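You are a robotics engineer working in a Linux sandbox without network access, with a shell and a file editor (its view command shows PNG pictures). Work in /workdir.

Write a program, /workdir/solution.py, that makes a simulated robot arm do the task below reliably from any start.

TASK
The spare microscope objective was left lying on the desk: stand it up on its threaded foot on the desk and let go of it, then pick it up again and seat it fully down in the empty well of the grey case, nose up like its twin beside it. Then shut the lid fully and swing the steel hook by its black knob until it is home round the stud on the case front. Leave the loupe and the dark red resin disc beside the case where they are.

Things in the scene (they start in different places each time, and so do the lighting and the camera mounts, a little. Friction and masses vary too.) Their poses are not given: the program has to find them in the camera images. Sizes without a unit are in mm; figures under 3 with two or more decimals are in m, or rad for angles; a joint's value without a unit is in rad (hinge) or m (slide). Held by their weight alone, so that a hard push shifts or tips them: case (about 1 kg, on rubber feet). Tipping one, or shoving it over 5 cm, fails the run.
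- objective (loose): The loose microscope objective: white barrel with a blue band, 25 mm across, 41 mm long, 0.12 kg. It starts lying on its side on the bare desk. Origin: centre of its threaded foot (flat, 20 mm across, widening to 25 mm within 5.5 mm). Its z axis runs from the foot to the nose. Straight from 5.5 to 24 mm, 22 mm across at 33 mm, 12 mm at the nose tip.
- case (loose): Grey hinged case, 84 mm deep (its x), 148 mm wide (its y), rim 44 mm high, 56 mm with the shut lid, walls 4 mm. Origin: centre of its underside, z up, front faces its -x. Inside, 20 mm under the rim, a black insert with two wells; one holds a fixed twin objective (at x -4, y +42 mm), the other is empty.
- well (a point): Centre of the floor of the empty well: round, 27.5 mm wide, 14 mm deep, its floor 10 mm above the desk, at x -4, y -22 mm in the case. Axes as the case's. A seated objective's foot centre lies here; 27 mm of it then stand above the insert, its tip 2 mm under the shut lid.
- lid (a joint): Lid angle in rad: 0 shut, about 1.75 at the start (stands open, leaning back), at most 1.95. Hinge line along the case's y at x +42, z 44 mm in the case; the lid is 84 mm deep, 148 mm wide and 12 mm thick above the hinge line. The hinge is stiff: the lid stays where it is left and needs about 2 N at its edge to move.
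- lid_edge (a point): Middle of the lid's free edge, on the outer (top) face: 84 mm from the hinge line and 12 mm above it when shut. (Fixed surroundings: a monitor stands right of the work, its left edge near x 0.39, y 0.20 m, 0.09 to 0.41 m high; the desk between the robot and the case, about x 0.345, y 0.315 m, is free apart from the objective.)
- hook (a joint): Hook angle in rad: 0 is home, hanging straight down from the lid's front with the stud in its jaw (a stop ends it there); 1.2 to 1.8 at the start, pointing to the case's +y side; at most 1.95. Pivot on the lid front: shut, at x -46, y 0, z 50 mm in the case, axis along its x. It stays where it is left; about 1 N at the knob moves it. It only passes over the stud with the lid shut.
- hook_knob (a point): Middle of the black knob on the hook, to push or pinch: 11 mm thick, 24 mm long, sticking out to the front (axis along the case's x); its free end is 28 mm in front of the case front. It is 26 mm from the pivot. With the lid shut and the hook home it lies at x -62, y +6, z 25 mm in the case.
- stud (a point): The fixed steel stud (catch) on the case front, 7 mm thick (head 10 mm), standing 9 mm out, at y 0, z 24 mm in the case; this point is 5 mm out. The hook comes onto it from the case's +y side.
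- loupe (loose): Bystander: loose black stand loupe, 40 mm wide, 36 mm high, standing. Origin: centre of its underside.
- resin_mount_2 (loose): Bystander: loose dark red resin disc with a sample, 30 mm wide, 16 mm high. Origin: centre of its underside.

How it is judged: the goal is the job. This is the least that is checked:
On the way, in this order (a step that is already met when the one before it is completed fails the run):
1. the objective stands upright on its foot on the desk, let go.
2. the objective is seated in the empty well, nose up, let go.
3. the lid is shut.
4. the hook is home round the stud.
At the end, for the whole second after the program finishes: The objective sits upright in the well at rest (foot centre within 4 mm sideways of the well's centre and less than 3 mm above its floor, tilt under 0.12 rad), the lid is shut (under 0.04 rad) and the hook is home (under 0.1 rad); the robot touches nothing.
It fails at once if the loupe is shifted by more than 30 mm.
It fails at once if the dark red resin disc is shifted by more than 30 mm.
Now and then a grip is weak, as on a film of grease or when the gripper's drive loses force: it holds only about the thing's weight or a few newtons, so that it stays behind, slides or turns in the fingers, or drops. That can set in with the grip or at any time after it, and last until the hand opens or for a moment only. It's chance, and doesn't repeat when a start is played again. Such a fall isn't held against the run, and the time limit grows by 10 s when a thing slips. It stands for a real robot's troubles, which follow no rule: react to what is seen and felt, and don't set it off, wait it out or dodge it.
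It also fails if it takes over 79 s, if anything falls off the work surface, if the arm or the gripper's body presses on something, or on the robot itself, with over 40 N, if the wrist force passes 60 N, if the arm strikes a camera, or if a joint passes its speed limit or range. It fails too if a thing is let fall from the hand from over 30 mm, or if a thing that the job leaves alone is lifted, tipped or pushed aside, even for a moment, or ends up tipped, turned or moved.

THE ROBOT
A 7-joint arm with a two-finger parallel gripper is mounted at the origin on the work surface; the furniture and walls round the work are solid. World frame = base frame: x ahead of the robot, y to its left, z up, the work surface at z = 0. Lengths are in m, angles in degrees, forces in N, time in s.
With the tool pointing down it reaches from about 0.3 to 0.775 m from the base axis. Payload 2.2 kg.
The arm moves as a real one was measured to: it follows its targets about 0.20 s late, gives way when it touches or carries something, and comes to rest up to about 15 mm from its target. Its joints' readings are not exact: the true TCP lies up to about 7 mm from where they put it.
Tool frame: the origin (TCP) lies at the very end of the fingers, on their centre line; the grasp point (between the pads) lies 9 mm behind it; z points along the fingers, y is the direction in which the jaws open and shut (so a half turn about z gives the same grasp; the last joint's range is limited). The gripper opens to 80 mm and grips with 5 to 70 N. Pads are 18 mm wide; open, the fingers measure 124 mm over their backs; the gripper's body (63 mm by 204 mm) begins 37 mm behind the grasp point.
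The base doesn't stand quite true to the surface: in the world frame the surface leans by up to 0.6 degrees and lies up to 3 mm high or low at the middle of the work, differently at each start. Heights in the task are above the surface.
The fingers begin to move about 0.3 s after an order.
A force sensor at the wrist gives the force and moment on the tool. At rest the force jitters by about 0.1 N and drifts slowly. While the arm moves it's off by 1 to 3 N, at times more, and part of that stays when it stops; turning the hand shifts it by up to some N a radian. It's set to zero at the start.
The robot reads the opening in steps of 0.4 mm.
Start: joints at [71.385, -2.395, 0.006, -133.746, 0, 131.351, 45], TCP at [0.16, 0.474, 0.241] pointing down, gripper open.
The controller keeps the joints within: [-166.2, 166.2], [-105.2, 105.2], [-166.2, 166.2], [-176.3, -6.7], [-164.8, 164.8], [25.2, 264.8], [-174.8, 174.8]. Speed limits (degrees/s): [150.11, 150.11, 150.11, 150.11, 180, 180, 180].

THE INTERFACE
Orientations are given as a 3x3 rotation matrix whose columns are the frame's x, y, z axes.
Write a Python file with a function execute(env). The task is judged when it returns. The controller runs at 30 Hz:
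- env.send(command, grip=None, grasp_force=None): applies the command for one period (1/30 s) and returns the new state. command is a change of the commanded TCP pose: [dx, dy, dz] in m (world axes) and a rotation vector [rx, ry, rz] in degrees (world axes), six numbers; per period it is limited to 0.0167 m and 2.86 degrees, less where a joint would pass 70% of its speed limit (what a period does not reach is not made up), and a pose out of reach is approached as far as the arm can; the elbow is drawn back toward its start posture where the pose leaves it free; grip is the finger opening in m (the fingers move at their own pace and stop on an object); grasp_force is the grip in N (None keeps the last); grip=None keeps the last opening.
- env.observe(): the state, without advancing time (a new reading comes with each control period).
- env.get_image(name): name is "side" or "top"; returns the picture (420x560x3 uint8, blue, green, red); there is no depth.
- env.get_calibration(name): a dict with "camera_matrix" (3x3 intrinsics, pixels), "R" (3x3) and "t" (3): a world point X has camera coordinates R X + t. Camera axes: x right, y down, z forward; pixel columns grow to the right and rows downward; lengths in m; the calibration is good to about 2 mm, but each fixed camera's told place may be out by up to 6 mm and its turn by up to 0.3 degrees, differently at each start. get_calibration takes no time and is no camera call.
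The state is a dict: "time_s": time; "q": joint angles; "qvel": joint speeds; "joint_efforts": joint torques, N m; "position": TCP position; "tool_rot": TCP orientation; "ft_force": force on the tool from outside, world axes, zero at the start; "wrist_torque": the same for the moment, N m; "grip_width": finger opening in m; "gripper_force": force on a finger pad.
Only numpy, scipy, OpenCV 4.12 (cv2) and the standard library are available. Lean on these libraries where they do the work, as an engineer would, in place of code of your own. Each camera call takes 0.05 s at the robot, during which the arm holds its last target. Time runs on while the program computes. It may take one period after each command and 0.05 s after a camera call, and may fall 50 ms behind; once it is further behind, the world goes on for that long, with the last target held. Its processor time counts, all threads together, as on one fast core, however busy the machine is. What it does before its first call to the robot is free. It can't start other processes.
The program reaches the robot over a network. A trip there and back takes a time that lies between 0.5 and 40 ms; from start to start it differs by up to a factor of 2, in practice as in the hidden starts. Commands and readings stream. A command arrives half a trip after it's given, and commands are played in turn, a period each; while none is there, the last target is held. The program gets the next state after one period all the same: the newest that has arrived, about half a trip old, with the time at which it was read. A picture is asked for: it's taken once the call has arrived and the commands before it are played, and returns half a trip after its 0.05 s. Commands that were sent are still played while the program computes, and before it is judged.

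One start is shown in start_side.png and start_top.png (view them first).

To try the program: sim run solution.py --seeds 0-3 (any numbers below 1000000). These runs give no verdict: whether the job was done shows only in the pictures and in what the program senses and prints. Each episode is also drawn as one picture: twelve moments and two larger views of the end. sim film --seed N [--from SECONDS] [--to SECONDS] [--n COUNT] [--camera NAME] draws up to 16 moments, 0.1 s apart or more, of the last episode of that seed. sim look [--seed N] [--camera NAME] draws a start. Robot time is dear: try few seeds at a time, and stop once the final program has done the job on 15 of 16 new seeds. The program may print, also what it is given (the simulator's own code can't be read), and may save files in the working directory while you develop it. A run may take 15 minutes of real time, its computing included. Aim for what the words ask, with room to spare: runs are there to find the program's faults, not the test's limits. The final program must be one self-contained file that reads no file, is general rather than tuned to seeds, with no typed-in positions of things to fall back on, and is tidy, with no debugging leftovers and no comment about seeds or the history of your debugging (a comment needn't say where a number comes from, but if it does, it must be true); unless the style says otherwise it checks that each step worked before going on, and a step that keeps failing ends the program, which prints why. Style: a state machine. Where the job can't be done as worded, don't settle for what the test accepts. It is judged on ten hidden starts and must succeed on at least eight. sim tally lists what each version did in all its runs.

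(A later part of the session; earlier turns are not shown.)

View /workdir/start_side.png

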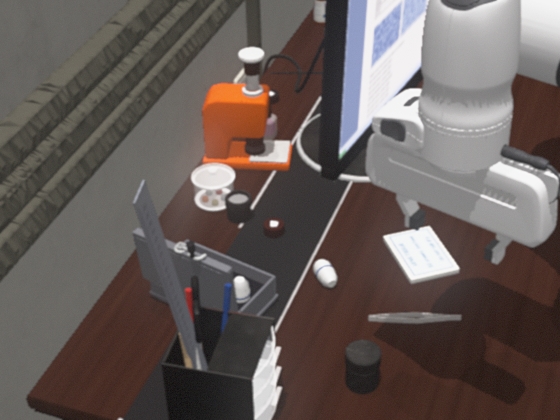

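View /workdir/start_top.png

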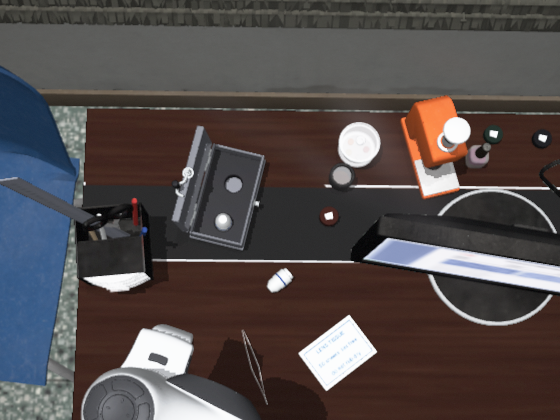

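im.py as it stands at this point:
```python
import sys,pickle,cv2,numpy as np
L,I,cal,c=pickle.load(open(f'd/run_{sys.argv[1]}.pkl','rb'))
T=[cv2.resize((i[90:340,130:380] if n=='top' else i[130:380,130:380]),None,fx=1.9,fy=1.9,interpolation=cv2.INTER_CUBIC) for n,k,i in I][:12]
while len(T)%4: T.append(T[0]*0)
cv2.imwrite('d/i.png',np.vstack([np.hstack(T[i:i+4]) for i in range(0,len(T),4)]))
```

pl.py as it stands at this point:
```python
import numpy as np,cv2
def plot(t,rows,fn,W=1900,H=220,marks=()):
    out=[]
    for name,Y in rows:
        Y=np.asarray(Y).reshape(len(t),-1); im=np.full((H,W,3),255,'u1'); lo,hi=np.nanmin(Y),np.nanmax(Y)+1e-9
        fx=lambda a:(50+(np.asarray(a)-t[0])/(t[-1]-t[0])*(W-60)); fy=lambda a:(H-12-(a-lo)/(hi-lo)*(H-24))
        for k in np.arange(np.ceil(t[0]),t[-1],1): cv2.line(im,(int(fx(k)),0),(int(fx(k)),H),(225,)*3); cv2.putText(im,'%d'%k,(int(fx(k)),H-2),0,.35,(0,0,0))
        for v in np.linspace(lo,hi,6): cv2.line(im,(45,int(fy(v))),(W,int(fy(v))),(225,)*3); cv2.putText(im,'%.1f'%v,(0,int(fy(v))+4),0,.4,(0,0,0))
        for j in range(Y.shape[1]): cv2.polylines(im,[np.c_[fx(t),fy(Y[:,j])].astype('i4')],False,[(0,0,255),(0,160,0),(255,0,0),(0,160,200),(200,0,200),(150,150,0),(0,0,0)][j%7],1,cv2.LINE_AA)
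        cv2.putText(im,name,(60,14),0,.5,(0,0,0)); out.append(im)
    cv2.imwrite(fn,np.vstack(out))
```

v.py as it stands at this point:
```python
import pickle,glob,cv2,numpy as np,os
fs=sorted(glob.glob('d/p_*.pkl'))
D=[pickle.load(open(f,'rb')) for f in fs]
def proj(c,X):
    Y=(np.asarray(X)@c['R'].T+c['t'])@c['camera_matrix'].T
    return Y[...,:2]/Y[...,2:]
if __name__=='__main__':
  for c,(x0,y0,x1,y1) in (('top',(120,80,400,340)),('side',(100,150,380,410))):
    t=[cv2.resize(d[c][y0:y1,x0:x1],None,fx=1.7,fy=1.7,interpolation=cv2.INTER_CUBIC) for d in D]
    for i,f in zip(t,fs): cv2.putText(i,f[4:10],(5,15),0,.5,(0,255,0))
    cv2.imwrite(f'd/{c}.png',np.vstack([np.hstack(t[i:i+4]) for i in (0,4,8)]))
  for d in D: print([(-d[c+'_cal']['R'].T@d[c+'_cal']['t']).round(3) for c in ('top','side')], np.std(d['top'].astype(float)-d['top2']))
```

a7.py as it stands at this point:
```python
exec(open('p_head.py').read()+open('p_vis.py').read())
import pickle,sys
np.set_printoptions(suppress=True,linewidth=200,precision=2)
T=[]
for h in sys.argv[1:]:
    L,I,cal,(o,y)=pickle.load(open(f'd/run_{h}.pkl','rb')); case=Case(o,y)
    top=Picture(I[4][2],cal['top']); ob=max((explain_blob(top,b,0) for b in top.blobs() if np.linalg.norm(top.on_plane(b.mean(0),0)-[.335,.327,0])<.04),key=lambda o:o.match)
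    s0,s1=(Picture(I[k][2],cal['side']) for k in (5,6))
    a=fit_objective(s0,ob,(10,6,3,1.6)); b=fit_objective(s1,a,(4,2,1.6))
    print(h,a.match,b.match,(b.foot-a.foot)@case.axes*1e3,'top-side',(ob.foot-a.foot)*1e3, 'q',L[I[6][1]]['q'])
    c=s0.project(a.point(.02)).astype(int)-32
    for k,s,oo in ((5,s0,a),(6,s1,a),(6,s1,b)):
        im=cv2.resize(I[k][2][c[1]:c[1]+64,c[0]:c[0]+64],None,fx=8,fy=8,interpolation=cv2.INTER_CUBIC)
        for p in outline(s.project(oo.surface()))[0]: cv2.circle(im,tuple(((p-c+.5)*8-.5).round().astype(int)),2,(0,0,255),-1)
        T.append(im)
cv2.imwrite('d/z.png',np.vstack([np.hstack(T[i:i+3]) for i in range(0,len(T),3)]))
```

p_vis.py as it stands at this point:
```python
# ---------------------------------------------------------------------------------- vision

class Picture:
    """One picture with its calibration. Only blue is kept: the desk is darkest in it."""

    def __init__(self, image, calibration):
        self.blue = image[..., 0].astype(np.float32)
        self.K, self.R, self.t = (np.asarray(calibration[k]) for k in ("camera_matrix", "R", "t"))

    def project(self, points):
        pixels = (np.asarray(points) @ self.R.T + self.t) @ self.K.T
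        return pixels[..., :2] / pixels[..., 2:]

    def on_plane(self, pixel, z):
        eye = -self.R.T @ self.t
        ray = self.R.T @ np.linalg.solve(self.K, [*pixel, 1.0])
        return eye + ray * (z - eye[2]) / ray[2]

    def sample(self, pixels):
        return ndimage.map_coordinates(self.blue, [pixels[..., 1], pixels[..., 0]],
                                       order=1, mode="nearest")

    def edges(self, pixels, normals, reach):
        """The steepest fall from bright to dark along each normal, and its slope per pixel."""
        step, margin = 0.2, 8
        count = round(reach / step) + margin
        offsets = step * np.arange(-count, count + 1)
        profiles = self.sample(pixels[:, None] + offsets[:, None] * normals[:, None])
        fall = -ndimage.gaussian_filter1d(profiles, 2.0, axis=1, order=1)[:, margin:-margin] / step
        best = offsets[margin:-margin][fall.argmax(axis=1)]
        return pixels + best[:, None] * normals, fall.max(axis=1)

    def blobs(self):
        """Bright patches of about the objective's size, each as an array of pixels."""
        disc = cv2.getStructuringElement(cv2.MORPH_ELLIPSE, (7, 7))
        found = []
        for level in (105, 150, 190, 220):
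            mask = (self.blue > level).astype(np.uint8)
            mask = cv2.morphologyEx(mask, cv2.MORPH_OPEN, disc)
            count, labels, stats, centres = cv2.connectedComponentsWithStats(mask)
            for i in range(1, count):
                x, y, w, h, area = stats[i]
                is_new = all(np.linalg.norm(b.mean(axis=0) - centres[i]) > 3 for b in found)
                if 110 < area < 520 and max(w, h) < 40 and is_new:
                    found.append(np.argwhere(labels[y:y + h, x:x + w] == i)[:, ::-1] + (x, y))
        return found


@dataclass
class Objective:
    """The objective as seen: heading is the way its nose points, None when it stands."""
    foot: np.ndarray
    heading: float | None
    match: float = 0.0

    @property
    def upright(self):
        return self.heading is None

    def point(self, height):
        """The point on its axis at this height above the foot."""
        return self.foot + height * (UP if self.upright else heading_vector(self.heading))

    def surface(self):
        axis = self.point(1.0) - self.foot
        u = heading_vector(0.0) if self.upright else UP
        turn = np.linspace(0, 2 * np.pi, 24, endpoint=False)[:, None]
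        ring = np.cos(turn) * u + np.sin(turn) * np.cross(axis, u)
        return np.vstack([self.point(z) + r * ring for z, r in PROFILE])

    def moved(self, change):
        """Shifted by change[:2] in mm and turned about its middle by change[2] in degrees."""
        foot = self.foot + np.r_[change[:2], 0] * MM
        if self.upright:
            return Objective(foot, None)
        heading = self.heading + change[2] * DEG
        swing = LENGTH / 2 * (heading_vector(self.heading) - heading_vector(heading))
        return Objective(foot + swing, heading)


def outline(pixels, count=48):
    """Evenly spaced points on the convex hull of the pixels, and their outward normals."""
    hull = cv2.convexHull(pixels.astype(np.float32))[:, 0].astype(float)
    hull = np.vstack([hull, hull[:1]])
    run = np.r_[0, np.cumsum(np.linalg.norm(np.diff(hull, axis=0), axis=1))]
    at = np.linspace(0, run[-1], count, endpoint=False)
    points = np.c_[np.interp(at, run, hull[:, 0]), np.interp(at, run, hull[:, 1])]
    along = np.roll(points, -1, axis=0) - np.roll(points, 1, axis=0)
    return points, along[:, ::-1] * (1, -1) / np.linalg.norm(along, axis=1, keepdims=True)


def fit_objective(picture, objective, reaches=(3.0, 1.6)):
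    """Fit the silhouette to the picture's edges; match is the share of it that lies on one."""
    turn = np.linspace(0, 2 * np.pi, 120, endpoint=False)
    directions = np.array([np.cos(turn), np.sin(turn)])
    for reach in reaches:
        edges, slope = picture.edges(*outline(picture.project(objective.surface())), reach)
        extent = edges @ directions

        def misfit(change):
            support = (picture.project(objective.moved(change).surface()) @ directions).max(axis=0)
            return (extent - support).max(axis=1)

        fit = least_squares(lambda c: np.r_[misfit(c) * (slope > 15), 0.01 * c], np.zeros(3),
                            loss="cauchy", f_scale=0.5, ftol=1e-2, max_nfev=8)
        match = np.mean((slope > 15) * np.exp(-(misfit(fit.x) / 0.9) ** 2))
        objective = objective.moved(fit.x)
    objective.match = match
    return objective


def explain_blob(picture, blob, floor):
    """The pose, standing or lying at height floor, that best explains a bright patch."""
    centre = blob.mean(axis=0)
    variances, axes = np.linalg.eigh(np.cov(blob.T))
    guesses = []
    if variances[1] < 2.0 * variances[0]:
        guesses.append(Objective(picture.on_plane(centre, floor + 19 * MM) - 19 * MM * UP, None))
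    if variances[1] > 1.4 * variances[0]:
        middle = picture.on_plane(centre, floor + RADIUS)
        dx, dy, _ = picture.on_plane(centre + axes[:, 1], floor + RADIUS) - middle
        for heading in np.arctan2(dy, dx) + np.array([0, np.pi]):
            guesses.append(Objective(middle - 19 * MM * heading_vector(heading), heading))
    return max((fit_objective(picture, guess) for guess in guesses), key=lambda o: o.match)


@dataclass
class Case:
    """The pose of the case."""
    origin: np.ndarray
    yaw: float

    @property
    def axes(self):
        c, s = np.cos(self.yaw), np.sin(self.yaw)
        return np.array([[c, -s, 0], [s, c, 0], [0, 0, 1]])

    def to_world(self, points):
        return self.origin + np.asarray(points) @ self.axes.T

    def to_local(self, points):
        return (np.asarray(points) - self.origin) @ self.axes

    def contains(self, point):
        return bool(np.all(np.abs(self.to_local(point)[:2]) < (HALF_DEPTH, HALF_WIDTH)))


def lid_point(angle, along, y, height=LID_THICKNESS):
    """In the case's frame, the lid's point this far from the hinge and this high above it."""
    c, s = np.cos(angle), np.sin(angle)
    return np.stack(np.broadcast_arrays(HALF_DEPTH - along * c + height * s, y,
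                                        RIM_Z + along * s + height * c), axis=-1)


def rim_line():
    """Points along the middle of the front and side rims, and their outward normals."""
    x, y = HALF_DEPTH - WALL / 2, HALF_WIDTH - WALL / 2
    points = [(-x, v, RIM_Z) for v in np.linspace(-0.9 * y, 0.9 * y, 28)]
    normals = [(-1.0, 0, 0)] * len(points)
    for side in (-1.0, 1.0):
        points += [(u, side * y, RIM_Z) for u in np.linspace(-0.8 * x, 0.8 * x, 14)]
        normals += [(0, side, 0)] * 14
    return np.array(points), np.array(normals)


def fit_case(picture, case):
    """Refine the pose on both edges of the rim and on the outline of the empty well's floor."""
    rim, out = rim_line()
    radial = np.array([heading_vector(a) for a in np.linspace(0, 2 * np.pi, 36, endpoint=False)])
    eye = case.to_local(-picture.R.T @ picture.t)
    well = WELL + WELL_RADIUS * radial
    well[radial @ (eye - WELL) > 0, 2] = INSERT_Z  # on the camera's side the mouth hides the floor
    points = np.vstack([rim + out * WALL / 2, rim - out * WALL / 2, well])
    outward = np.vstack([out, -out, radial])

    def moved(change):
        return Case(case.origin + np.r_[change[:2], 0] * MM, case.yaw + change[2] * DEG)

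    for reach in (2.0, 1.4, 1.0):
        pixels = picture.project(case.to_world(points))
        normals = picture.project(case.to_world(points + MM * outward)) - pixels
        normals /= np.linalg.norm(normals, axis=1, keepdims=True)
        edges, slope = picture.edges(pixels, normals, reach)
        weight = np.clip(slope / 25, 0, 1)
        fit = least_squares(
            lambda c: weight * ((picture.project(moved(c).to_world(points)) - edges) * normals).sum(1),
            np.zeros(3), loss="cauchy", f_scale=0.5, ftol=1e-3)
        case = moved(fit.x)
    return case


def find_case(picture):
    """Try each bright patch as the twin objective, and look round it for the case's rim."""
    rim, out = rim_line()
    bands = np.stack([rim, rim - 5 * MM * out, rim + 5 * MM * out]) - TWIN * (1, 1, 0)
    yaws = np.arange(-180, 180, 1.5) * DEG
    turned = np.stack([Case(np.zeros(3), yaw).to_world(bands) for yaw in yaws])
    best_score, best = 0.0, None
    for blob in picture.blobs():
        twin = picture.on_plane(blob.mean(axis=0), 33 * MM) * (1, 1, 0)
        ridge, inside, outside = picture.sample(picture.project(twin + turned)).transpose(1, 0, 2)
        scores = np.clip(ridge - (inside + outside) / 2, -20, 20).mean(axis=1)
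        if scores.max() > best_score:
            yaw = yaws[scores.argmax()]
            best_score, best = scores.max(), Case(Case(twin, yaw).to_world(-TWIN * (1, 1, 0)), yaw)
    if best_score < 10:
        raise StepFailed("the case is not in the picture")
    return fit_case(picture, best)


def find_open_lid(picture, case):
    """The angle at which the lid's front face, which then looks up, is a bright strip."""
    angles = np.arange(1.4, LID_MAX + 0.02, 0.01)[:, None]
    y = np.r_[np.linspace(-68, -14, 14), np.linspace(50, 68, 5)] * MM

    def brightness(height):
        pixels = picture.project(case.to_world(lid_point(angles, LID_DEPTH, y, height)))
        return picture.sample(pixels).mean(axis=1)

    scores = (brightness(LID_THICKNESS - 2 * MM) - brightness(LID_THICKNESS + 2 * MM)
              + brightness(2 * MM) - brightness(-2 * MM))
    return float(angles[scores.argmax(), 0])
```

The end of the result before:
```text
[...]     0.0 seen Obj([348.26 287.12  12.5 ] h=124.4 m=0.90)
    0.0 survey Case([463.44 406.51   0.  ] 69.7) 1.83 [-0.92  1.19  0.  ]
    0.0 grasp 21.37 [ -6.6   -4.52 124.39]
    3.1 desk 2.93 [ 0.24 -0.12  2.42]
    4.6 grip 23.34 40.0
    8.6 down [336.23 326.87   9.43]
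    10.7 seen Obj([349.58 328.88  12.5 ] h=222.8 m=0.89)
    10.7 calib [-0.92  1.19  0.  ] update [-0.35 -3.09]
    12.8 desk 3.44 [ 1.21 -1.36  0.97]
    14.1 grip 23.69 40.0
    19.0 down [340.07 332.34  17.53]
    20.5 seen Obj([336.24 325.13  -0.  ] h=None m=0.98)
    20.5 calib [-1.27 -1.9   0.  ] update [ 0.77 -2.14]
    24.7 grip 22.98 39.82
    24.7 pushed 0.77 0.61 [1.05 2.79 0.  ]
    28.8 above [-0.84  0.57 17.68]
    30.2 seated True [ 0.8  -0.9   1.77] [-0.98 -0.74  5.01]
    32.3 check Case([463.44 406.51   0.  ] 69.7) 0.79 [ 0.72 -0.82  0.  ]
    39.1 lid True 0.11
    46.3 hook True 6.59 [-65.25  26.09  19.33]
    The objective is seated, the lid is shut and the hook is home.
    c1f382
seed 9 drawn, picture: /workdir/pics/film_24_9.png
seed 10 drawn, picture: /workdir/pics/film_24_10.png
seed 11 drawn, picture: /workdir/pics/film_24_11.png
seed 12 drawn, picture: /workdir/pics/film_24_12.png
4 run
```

```bash
cd /workdir; python3 im.py 81898d; cat > a8.py <<'E'
exec(open('p_head.py').read()+open('p_vis.py').read())
import pickle,sys
from pl import *
np.set_printoptions(suppress=True,linewidth=200,precision=2)
T=[];rows=[]
for h in sys.argv[1:]:
    L,I,cal,(o,y)=pickle.load(open(f'd/run_{h}.pkl','rb')); case=Case(o,y)
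    im=[i for n,k,i in I if n=='top'][-1]; P=Picture(im,cal['top'])
    c=P.project(case.to_world([-.03,0,.04])).astype(int)-(50,60); k=4.7
    z=cv2.resize((255*(im[c[1]:c[1]+120,c[0]:c[0]+100]/255.)**.55).astype('u1'),None,fx=k,fy=k,interpolation=cv2.INTER_CUBIC)
    for p in P.project(case.to_world([[-.07,.006,.025],[-.062,.006,.025],[-.042,.074,.056],[-.042,-.074,.056],[.042,.074,.056],[.042,-.074,.056]])): cv2.circle(z,tuple(((p-c+.5)*k-.5).round().astype(int)),2,(0,0,255),-1)
    T.append(z); W=L[-330:-40]
    rows.append((h+' Fy,Fz, y/5, gf',np.array([[l['ft_force']@case.axes[:,1],l['ft_force'][2],np.clip((case.to_local(l['position'])[1]-.02)*200,-2,5),l['gripper_force']] for l in W]).clip(-3,5)))
while len(T)%4: T.append(T[0]*0)
cv2.imwrite('d/z.png',np.vstack([np.hstack(T[i:i+4]) for i in range(0,len(T),4)])); plot(np.arange(290)/30,rows[:4],'d/a.png',H=300)
E
python3 a8.py ee9ecf 4a33ae 81898d c1f382
```

View /workdir/d/i.png

View /workdir/d/z.png

View /workdir/d/a.png

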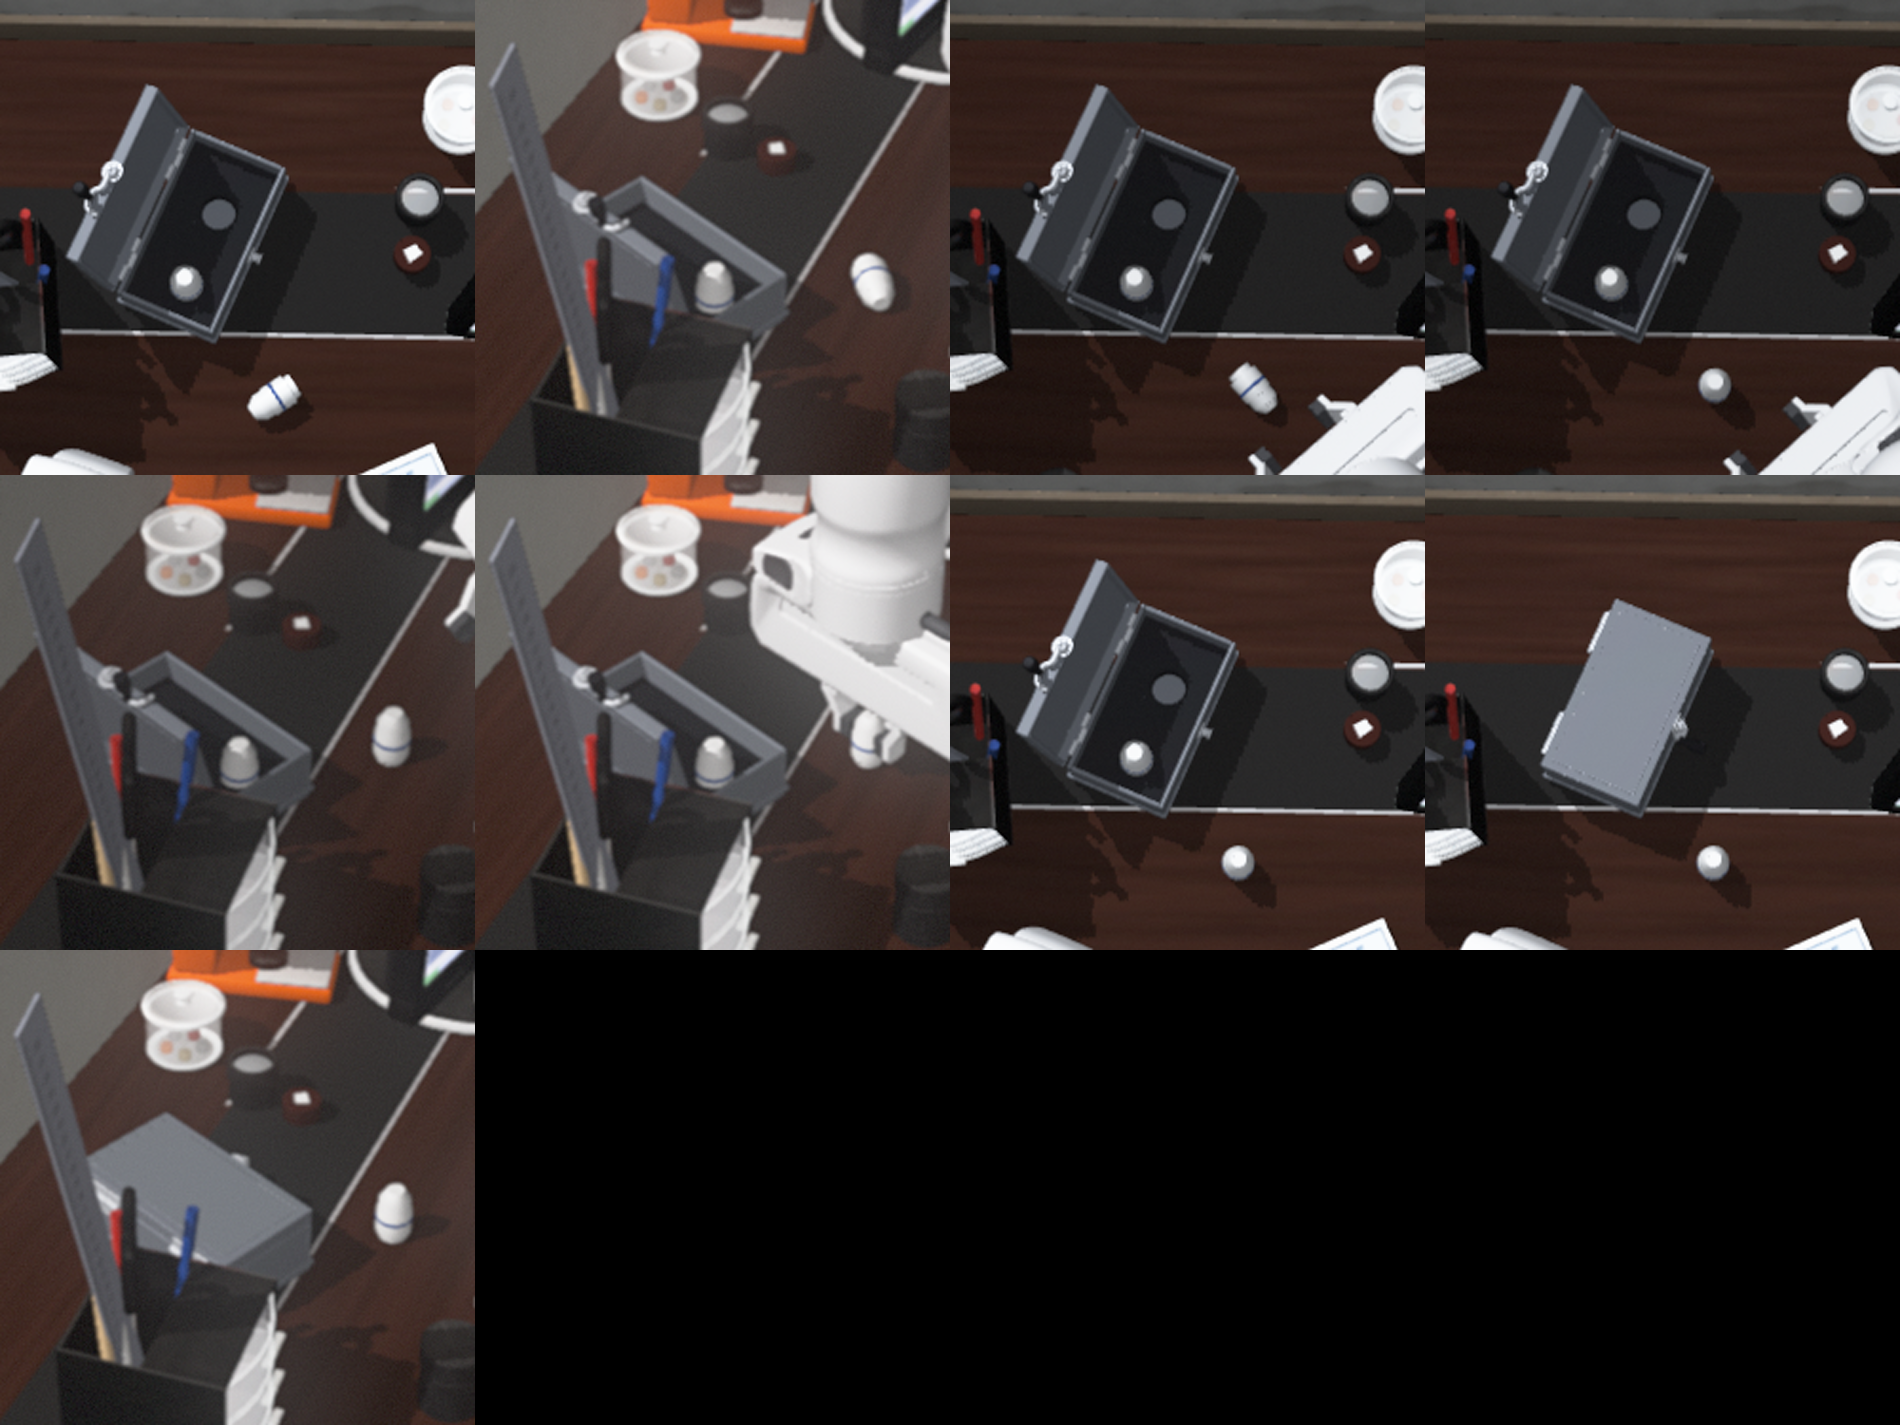

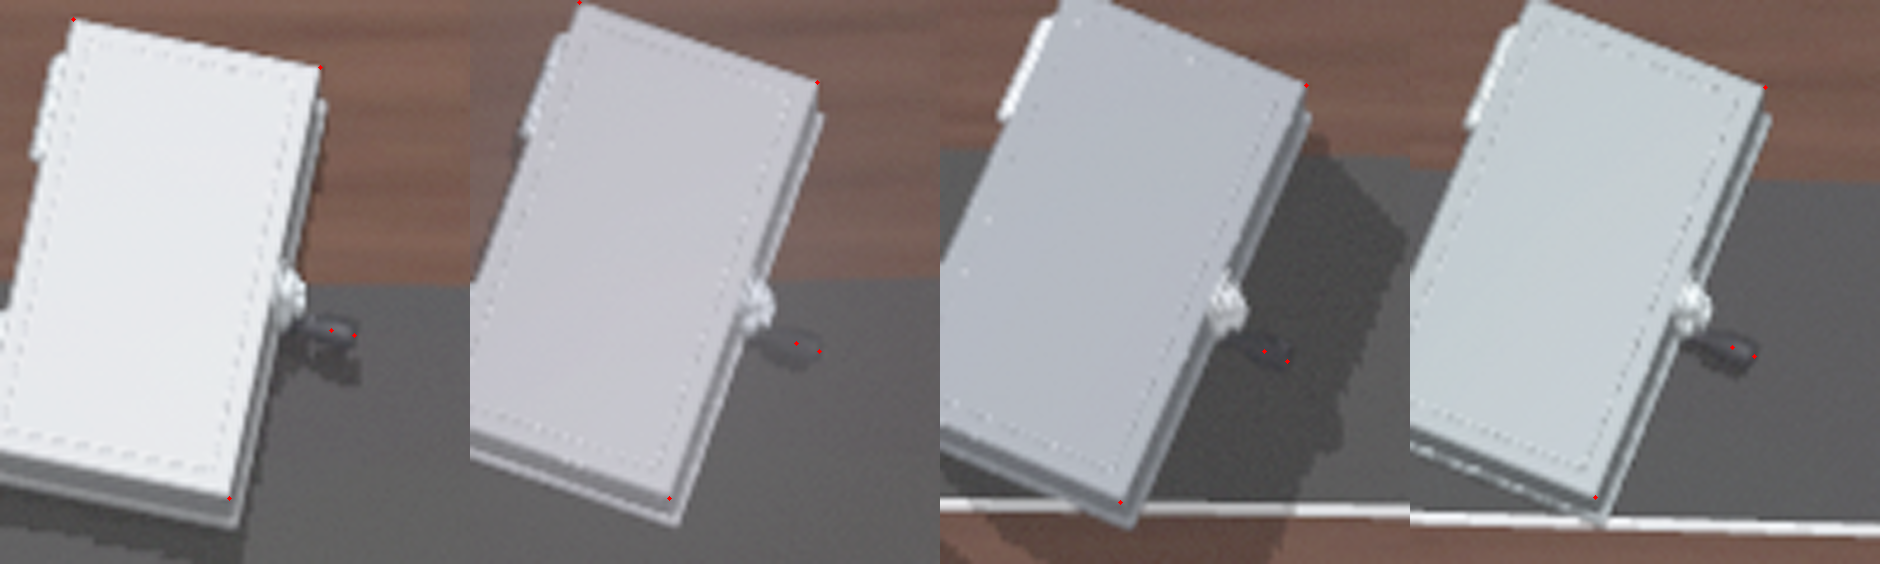

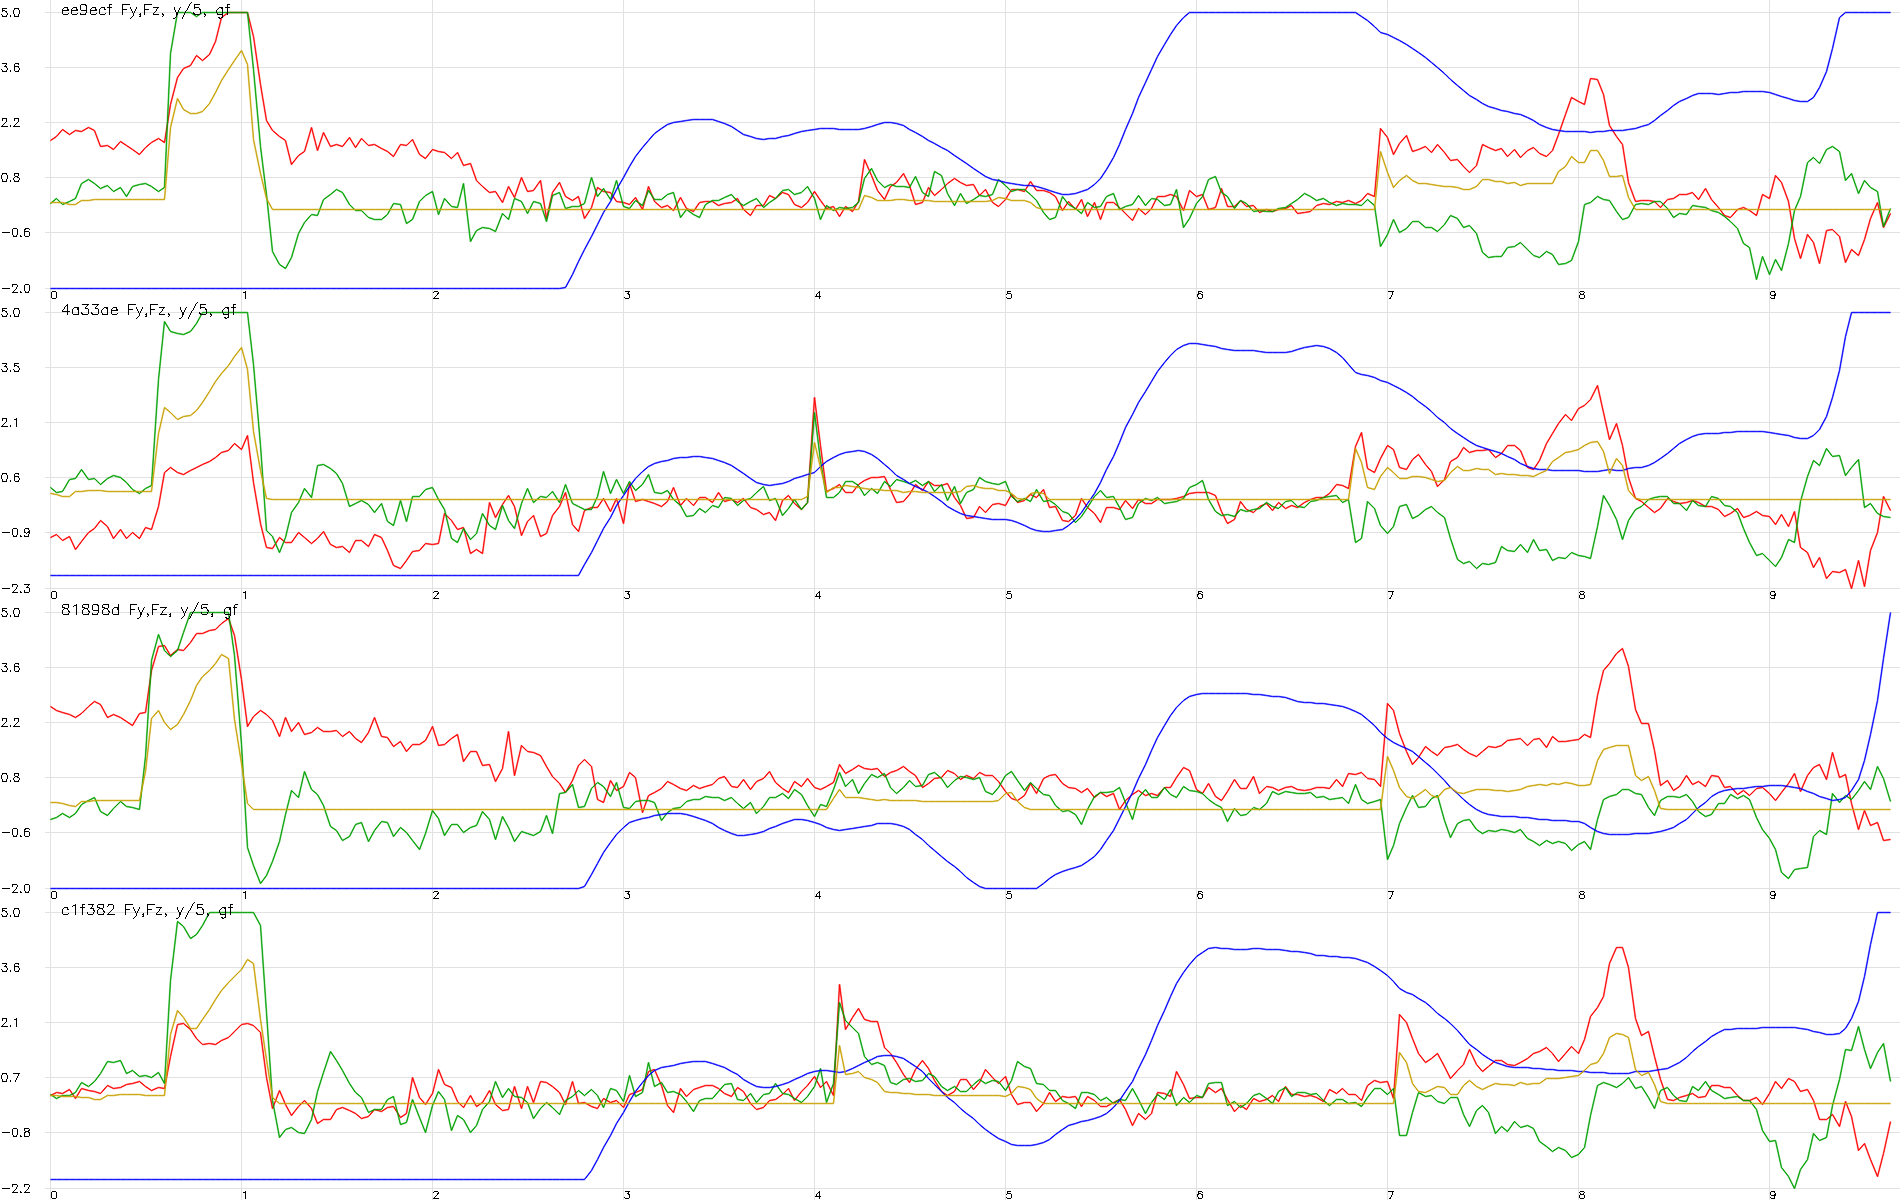

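```bash
cd /workdir; python3 - <<'E'
s=open('p_vis.py').read()
a=s.index('def fit_case'); b=s.index('def find_case')
s=s[:a]+'''def fit_case_edges(picture, case, points, outward, reaches):
    """Refine the pose on edges of the case that are darker on their outward side.

    Returns the pose, and the share of the edge points that the picture bears out.
    """
    def moved(change):
        return Case(case.origin + np.r_[change[:2], 0] * MM, case.yaw + change[2] * DEG)

    for reach in reaches:
        pixels = picture.project(case.to_world(points))
        normals = picture.project(case.to_world(points + MM * outward)) - pixels
        normals /= np.linalg.norm(normals, axis=1, keepdims=True)
        edges, slope = picture.edges(pixels, normals, reach)

        def misfit(change):
            return ((picture.project(moved(change).to_world(points)) - edges) * normals).sum(axis=1)

        fit = least_squares(lambda c: np.clip(slope / 25, 0, 1) * misfit(c), np.zeros(3),
                            loss="cauchy", f_scale=0.5, ftol=1e-3)
        match = np.mean((slope > 10) & (np.abs(misfit(fit.x)) < 0.8))
        case = moved(fit.x)
    return case, match


def fit_open_case(picture, case):
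    """Refine the pose on both edges of the rim and on the outline of the empty well's floor."""
    rim, out = rim_line()
    radial = np.array([heading_vector(a) for a in np.linspace(0, 2 * np.pi, 36, endpoint=False)])
    eye = case.to_local(-picture.R.T @ picture.t)
    well = WELL + WELL_RADIUS * radial
    well[radial @ (eye - WELL) > 0, 2] = INSERT_Z  # on the camera's side the mouth hides the floor
    points = np.vstack([rim + out * WALL / 2, rim - out * WALL / 2, well])
    return fit_case_edges(picture, case, points, np.vstack([out, -out, radial]), (2.0, 1.4, 1.0))[0]


def fit_shut_case(picture, case):
    """Refine the pose on the outline of the shut lid; also tell how well that outline is there."""
    rim, out = rim_line()
    return fit_case_edges(picture, case, rim + out * WALL / 2 + LID_THICKNESS * UP, out, (4.0, 2.0, 1.2))


'''+s[b:].replace('fit_case(','fit_open_case(')
s=s.replace('''def find_open_lid''','''def likeness_to_twin(picture, case):
    """How like the twin the well's contents look, from 0 to 1, and how far off its axis they are."""
    def patch(foot, size):
        tip = picture.project(case.to_world(foot + LENGTH * UP))
        return cv2.getRectSubPix(picture.blue, (size, size), tuple(tip))

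    scores = cv2.matchTemplate(patch(WELL, 31), patch(TWIN, 23), cv2.TM_CCOEFF_NORMED)
    _, likeness, _, where = cv2.minMaxLoc(scores)
    return likeness, np.subtract(where, 4)


def find_open_lid''')
open('p_vis.py','w').write(s)
E
sed -i 's/fit_case(/fit_open_case(/' p_task.py
cat > a9.py <<'E'
exec(open('p_head.py').read()+open('p_vis.py').read())
import pickle,sys,glob
from v import D
np.set_printoptions(suppress=True,linewidth=200,precision=2)
def rep(tag,P,case):
    o=fit_objective(P,Objective(case.to_world(WELL),None))
    ring=np.array([heading_vector(a) for a in np.arange(12)*np.pi/6])
    b=lambda f,r,z:P.sample(P.project(case.to_world(f+z*UP+r*ring))).mean()
    print(tag,'fit %.2f'%o.match,(case.to_local(o.foot)-WELL)[:2]*1e3,'twinlike %.2f %s'%likeness_to_twin(P,case),'tip %d cone %d | twin %d %d'%(b(WELL,.003,.041),b(WELL,.009,.036),b(TWIN,.003,.041),b(TWIN,.009,.036)))
for d in D: P=Picture(d['top'],d['top_cal']); rep('empty',P,find_case(P))
T=[]
for h,ks in dict(ee9ecf=[6],c1f382=[6],**{'4a33ae':[6],'4be6b5':[7],'65124f':[4],'ee3714':[5,6,7,8],'81898d':[6]}).items():
    L,I,cal,(o,y)=pickle.load(open(f'd/run_{h}.pkl','rb'))
    for k in ks: rep(h,Picture(I[k][2],cal['top']),Case(o,y))
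for h in 'ee9ecf 4a33ae 81898d c1f382 4be6b5'.split():
    L,I,cal,(o,y)=pickle.load(open(f'd/run_{h}.pkl','rb')); c0=Case(o,y)
    im=[i for n,k,i in I if n=='top'][-1]; P=Picture(im,cal['top']); case,m=fit_shut_case(P,c0)
    print(h,m,c0.to_local(case.origin)*1e3,(case.yaw-y)/DEG,'open:',fit_shut_case(Picture(I[0][2],cal['top']),c0)[1])
    X,Y=np.meshgrid(np.arange(-30,-80,-.125),np.arange(-25,45,.125)); z=P.sample(P.project(case.to_world(np.stack([X,Y,X*0+25],-1)*MM)))
    m0=np.median(z[:,200:]); z=cv2.cvtColor(np.clip((z-m0)*5+150,0,255).astype('u1'),8)
    for yy in (.5,11.5): cv2.line(z,(170,int((yy+25)*8)),(320,int((yy+25)*8)),(0,0,255))
    T.append(z)
cv2.imwrite('d/z.png',np.hstack(T))
E
python3 a9.py
```

View /workdir/d/z.png

```text
empty fit 0.56 [-0.    0.09] twinlike 0.91 [0 3] tip 177 cone 118 | twin 250 175
empty fit 0.57 [0.1  0.33] twinlike 0.94 [0 3] tip 159 cone 111 | twin 249 174
empty fit 0.55 [-0.23  0.18] twinlike 0.87 [0 2] tip 203 cone 138 | twin 254 171
empty fit 0.50 [-0.53 -0.27] twinlike 0.93 [1 3] tip 157 cone 105 | twin 252 184
empty fit 0.53 [0.23 0.33] twinlike 0.91 [0 4] tip 186 cone 134 | twin 246 182
empty fit 0.55 [-0.77  0.64] twinlike 0.89 [0 3] tip 94 cone 66 | twin 250 136
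empty fit 0.53 [-0.44  0.09] twinlike 0.93 [1 3] tip 202 cone 133 | twin 252 196
empty fit 0.55 [ 0.31 -0.1 ] twinlike 0.91 [0 3] tip 185 cone 126 | twin 250 176
empty fit 0.57 [-0.4   0.15] twinlike 0.93 [1 3] tip 212 cone 137 | twin 251 176
empty fit 0.55 [-0.44  0.41] twinlike 0.72 [4 3] tip 88 cone 77 | twin 253 173
empty fit 0.51 [-0.02  0.9 ] twinlike 0.93 [0 4] tip 146 cone 100 | twin 249 165
empty fit 0.48 [-0.01 -0.08] twinlike 0.84 [1 4] tip 152 cone 124 | twin 249 174
ee9ecf fit 0.84 [ 0.68 -0.6 ] twinlike 0.48 [-3  1] tip 242 cone 159 | twin 147 130
c1f382 fit 0.79 [ 0.72 -0.82] twinlike 0.91 [-1 -1] tip 246 cone 171 | twin 246 167
4a33ae fit 0.72 [0.7  0.47] twinlike 0.80 [-1  2] tip 243 cone 159 | twin 218 135
4be6b5 fit 0.72 [0.13 0.35] twinlike 0.98 [0 1] tip 253 cone 163 | twin 253 168
65124f fit 0.83 [0.86 0.34] twinlike 0.99 [-1  1] tip 252 cone 176 | twin 253 184
ee3714 fit 0.81 [0.18 0.47] twinlike 0.99 [-1  1] tip 249 cone 158 | twin 249 168
ee3714 fit 0.88 [-0.27 -0.56] twinlike 0.99 [0 0] tip 247 cone 167 | twin 248 163
ee3714 fit 0.84 [0.42 0.32] twinlike 0.99 [-1  1] tip 247 cone 157 | twin 248 163
ee3714 fit 0.86 [0.29 0.34] twinlike 0.99 [-1  1] tip 247 cone 157 | twin 248 163
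81898d fit 0.57 [-0.73  0.53] twinlike 0.89 [0 3] tip 95 cone 67 | twin 250 137
ee9ecf 0.9821428571428571 [ 0.46 -0.24  0.  ] -0.08775065257032294 open: 0.7678571428571429
4a33ae 0.9285714285714286 [-6.25 -0.27  0.  ] -0.3218683919481882 open: 0.8214285714285714
81898d 0.9464285714285714 [ 0.05 -0.5   0.  ] 0.3018357056726549 open: 0.75
c1f382 0.9642857142857143 [0.27 0.07 0.  ] -0.044871259522202424 open: 0.9642857142857143
4be6b5 1.0 [ 0.4  -3.39  0.  ] 2.4249569904370487 open: 0.9285714285714286
```

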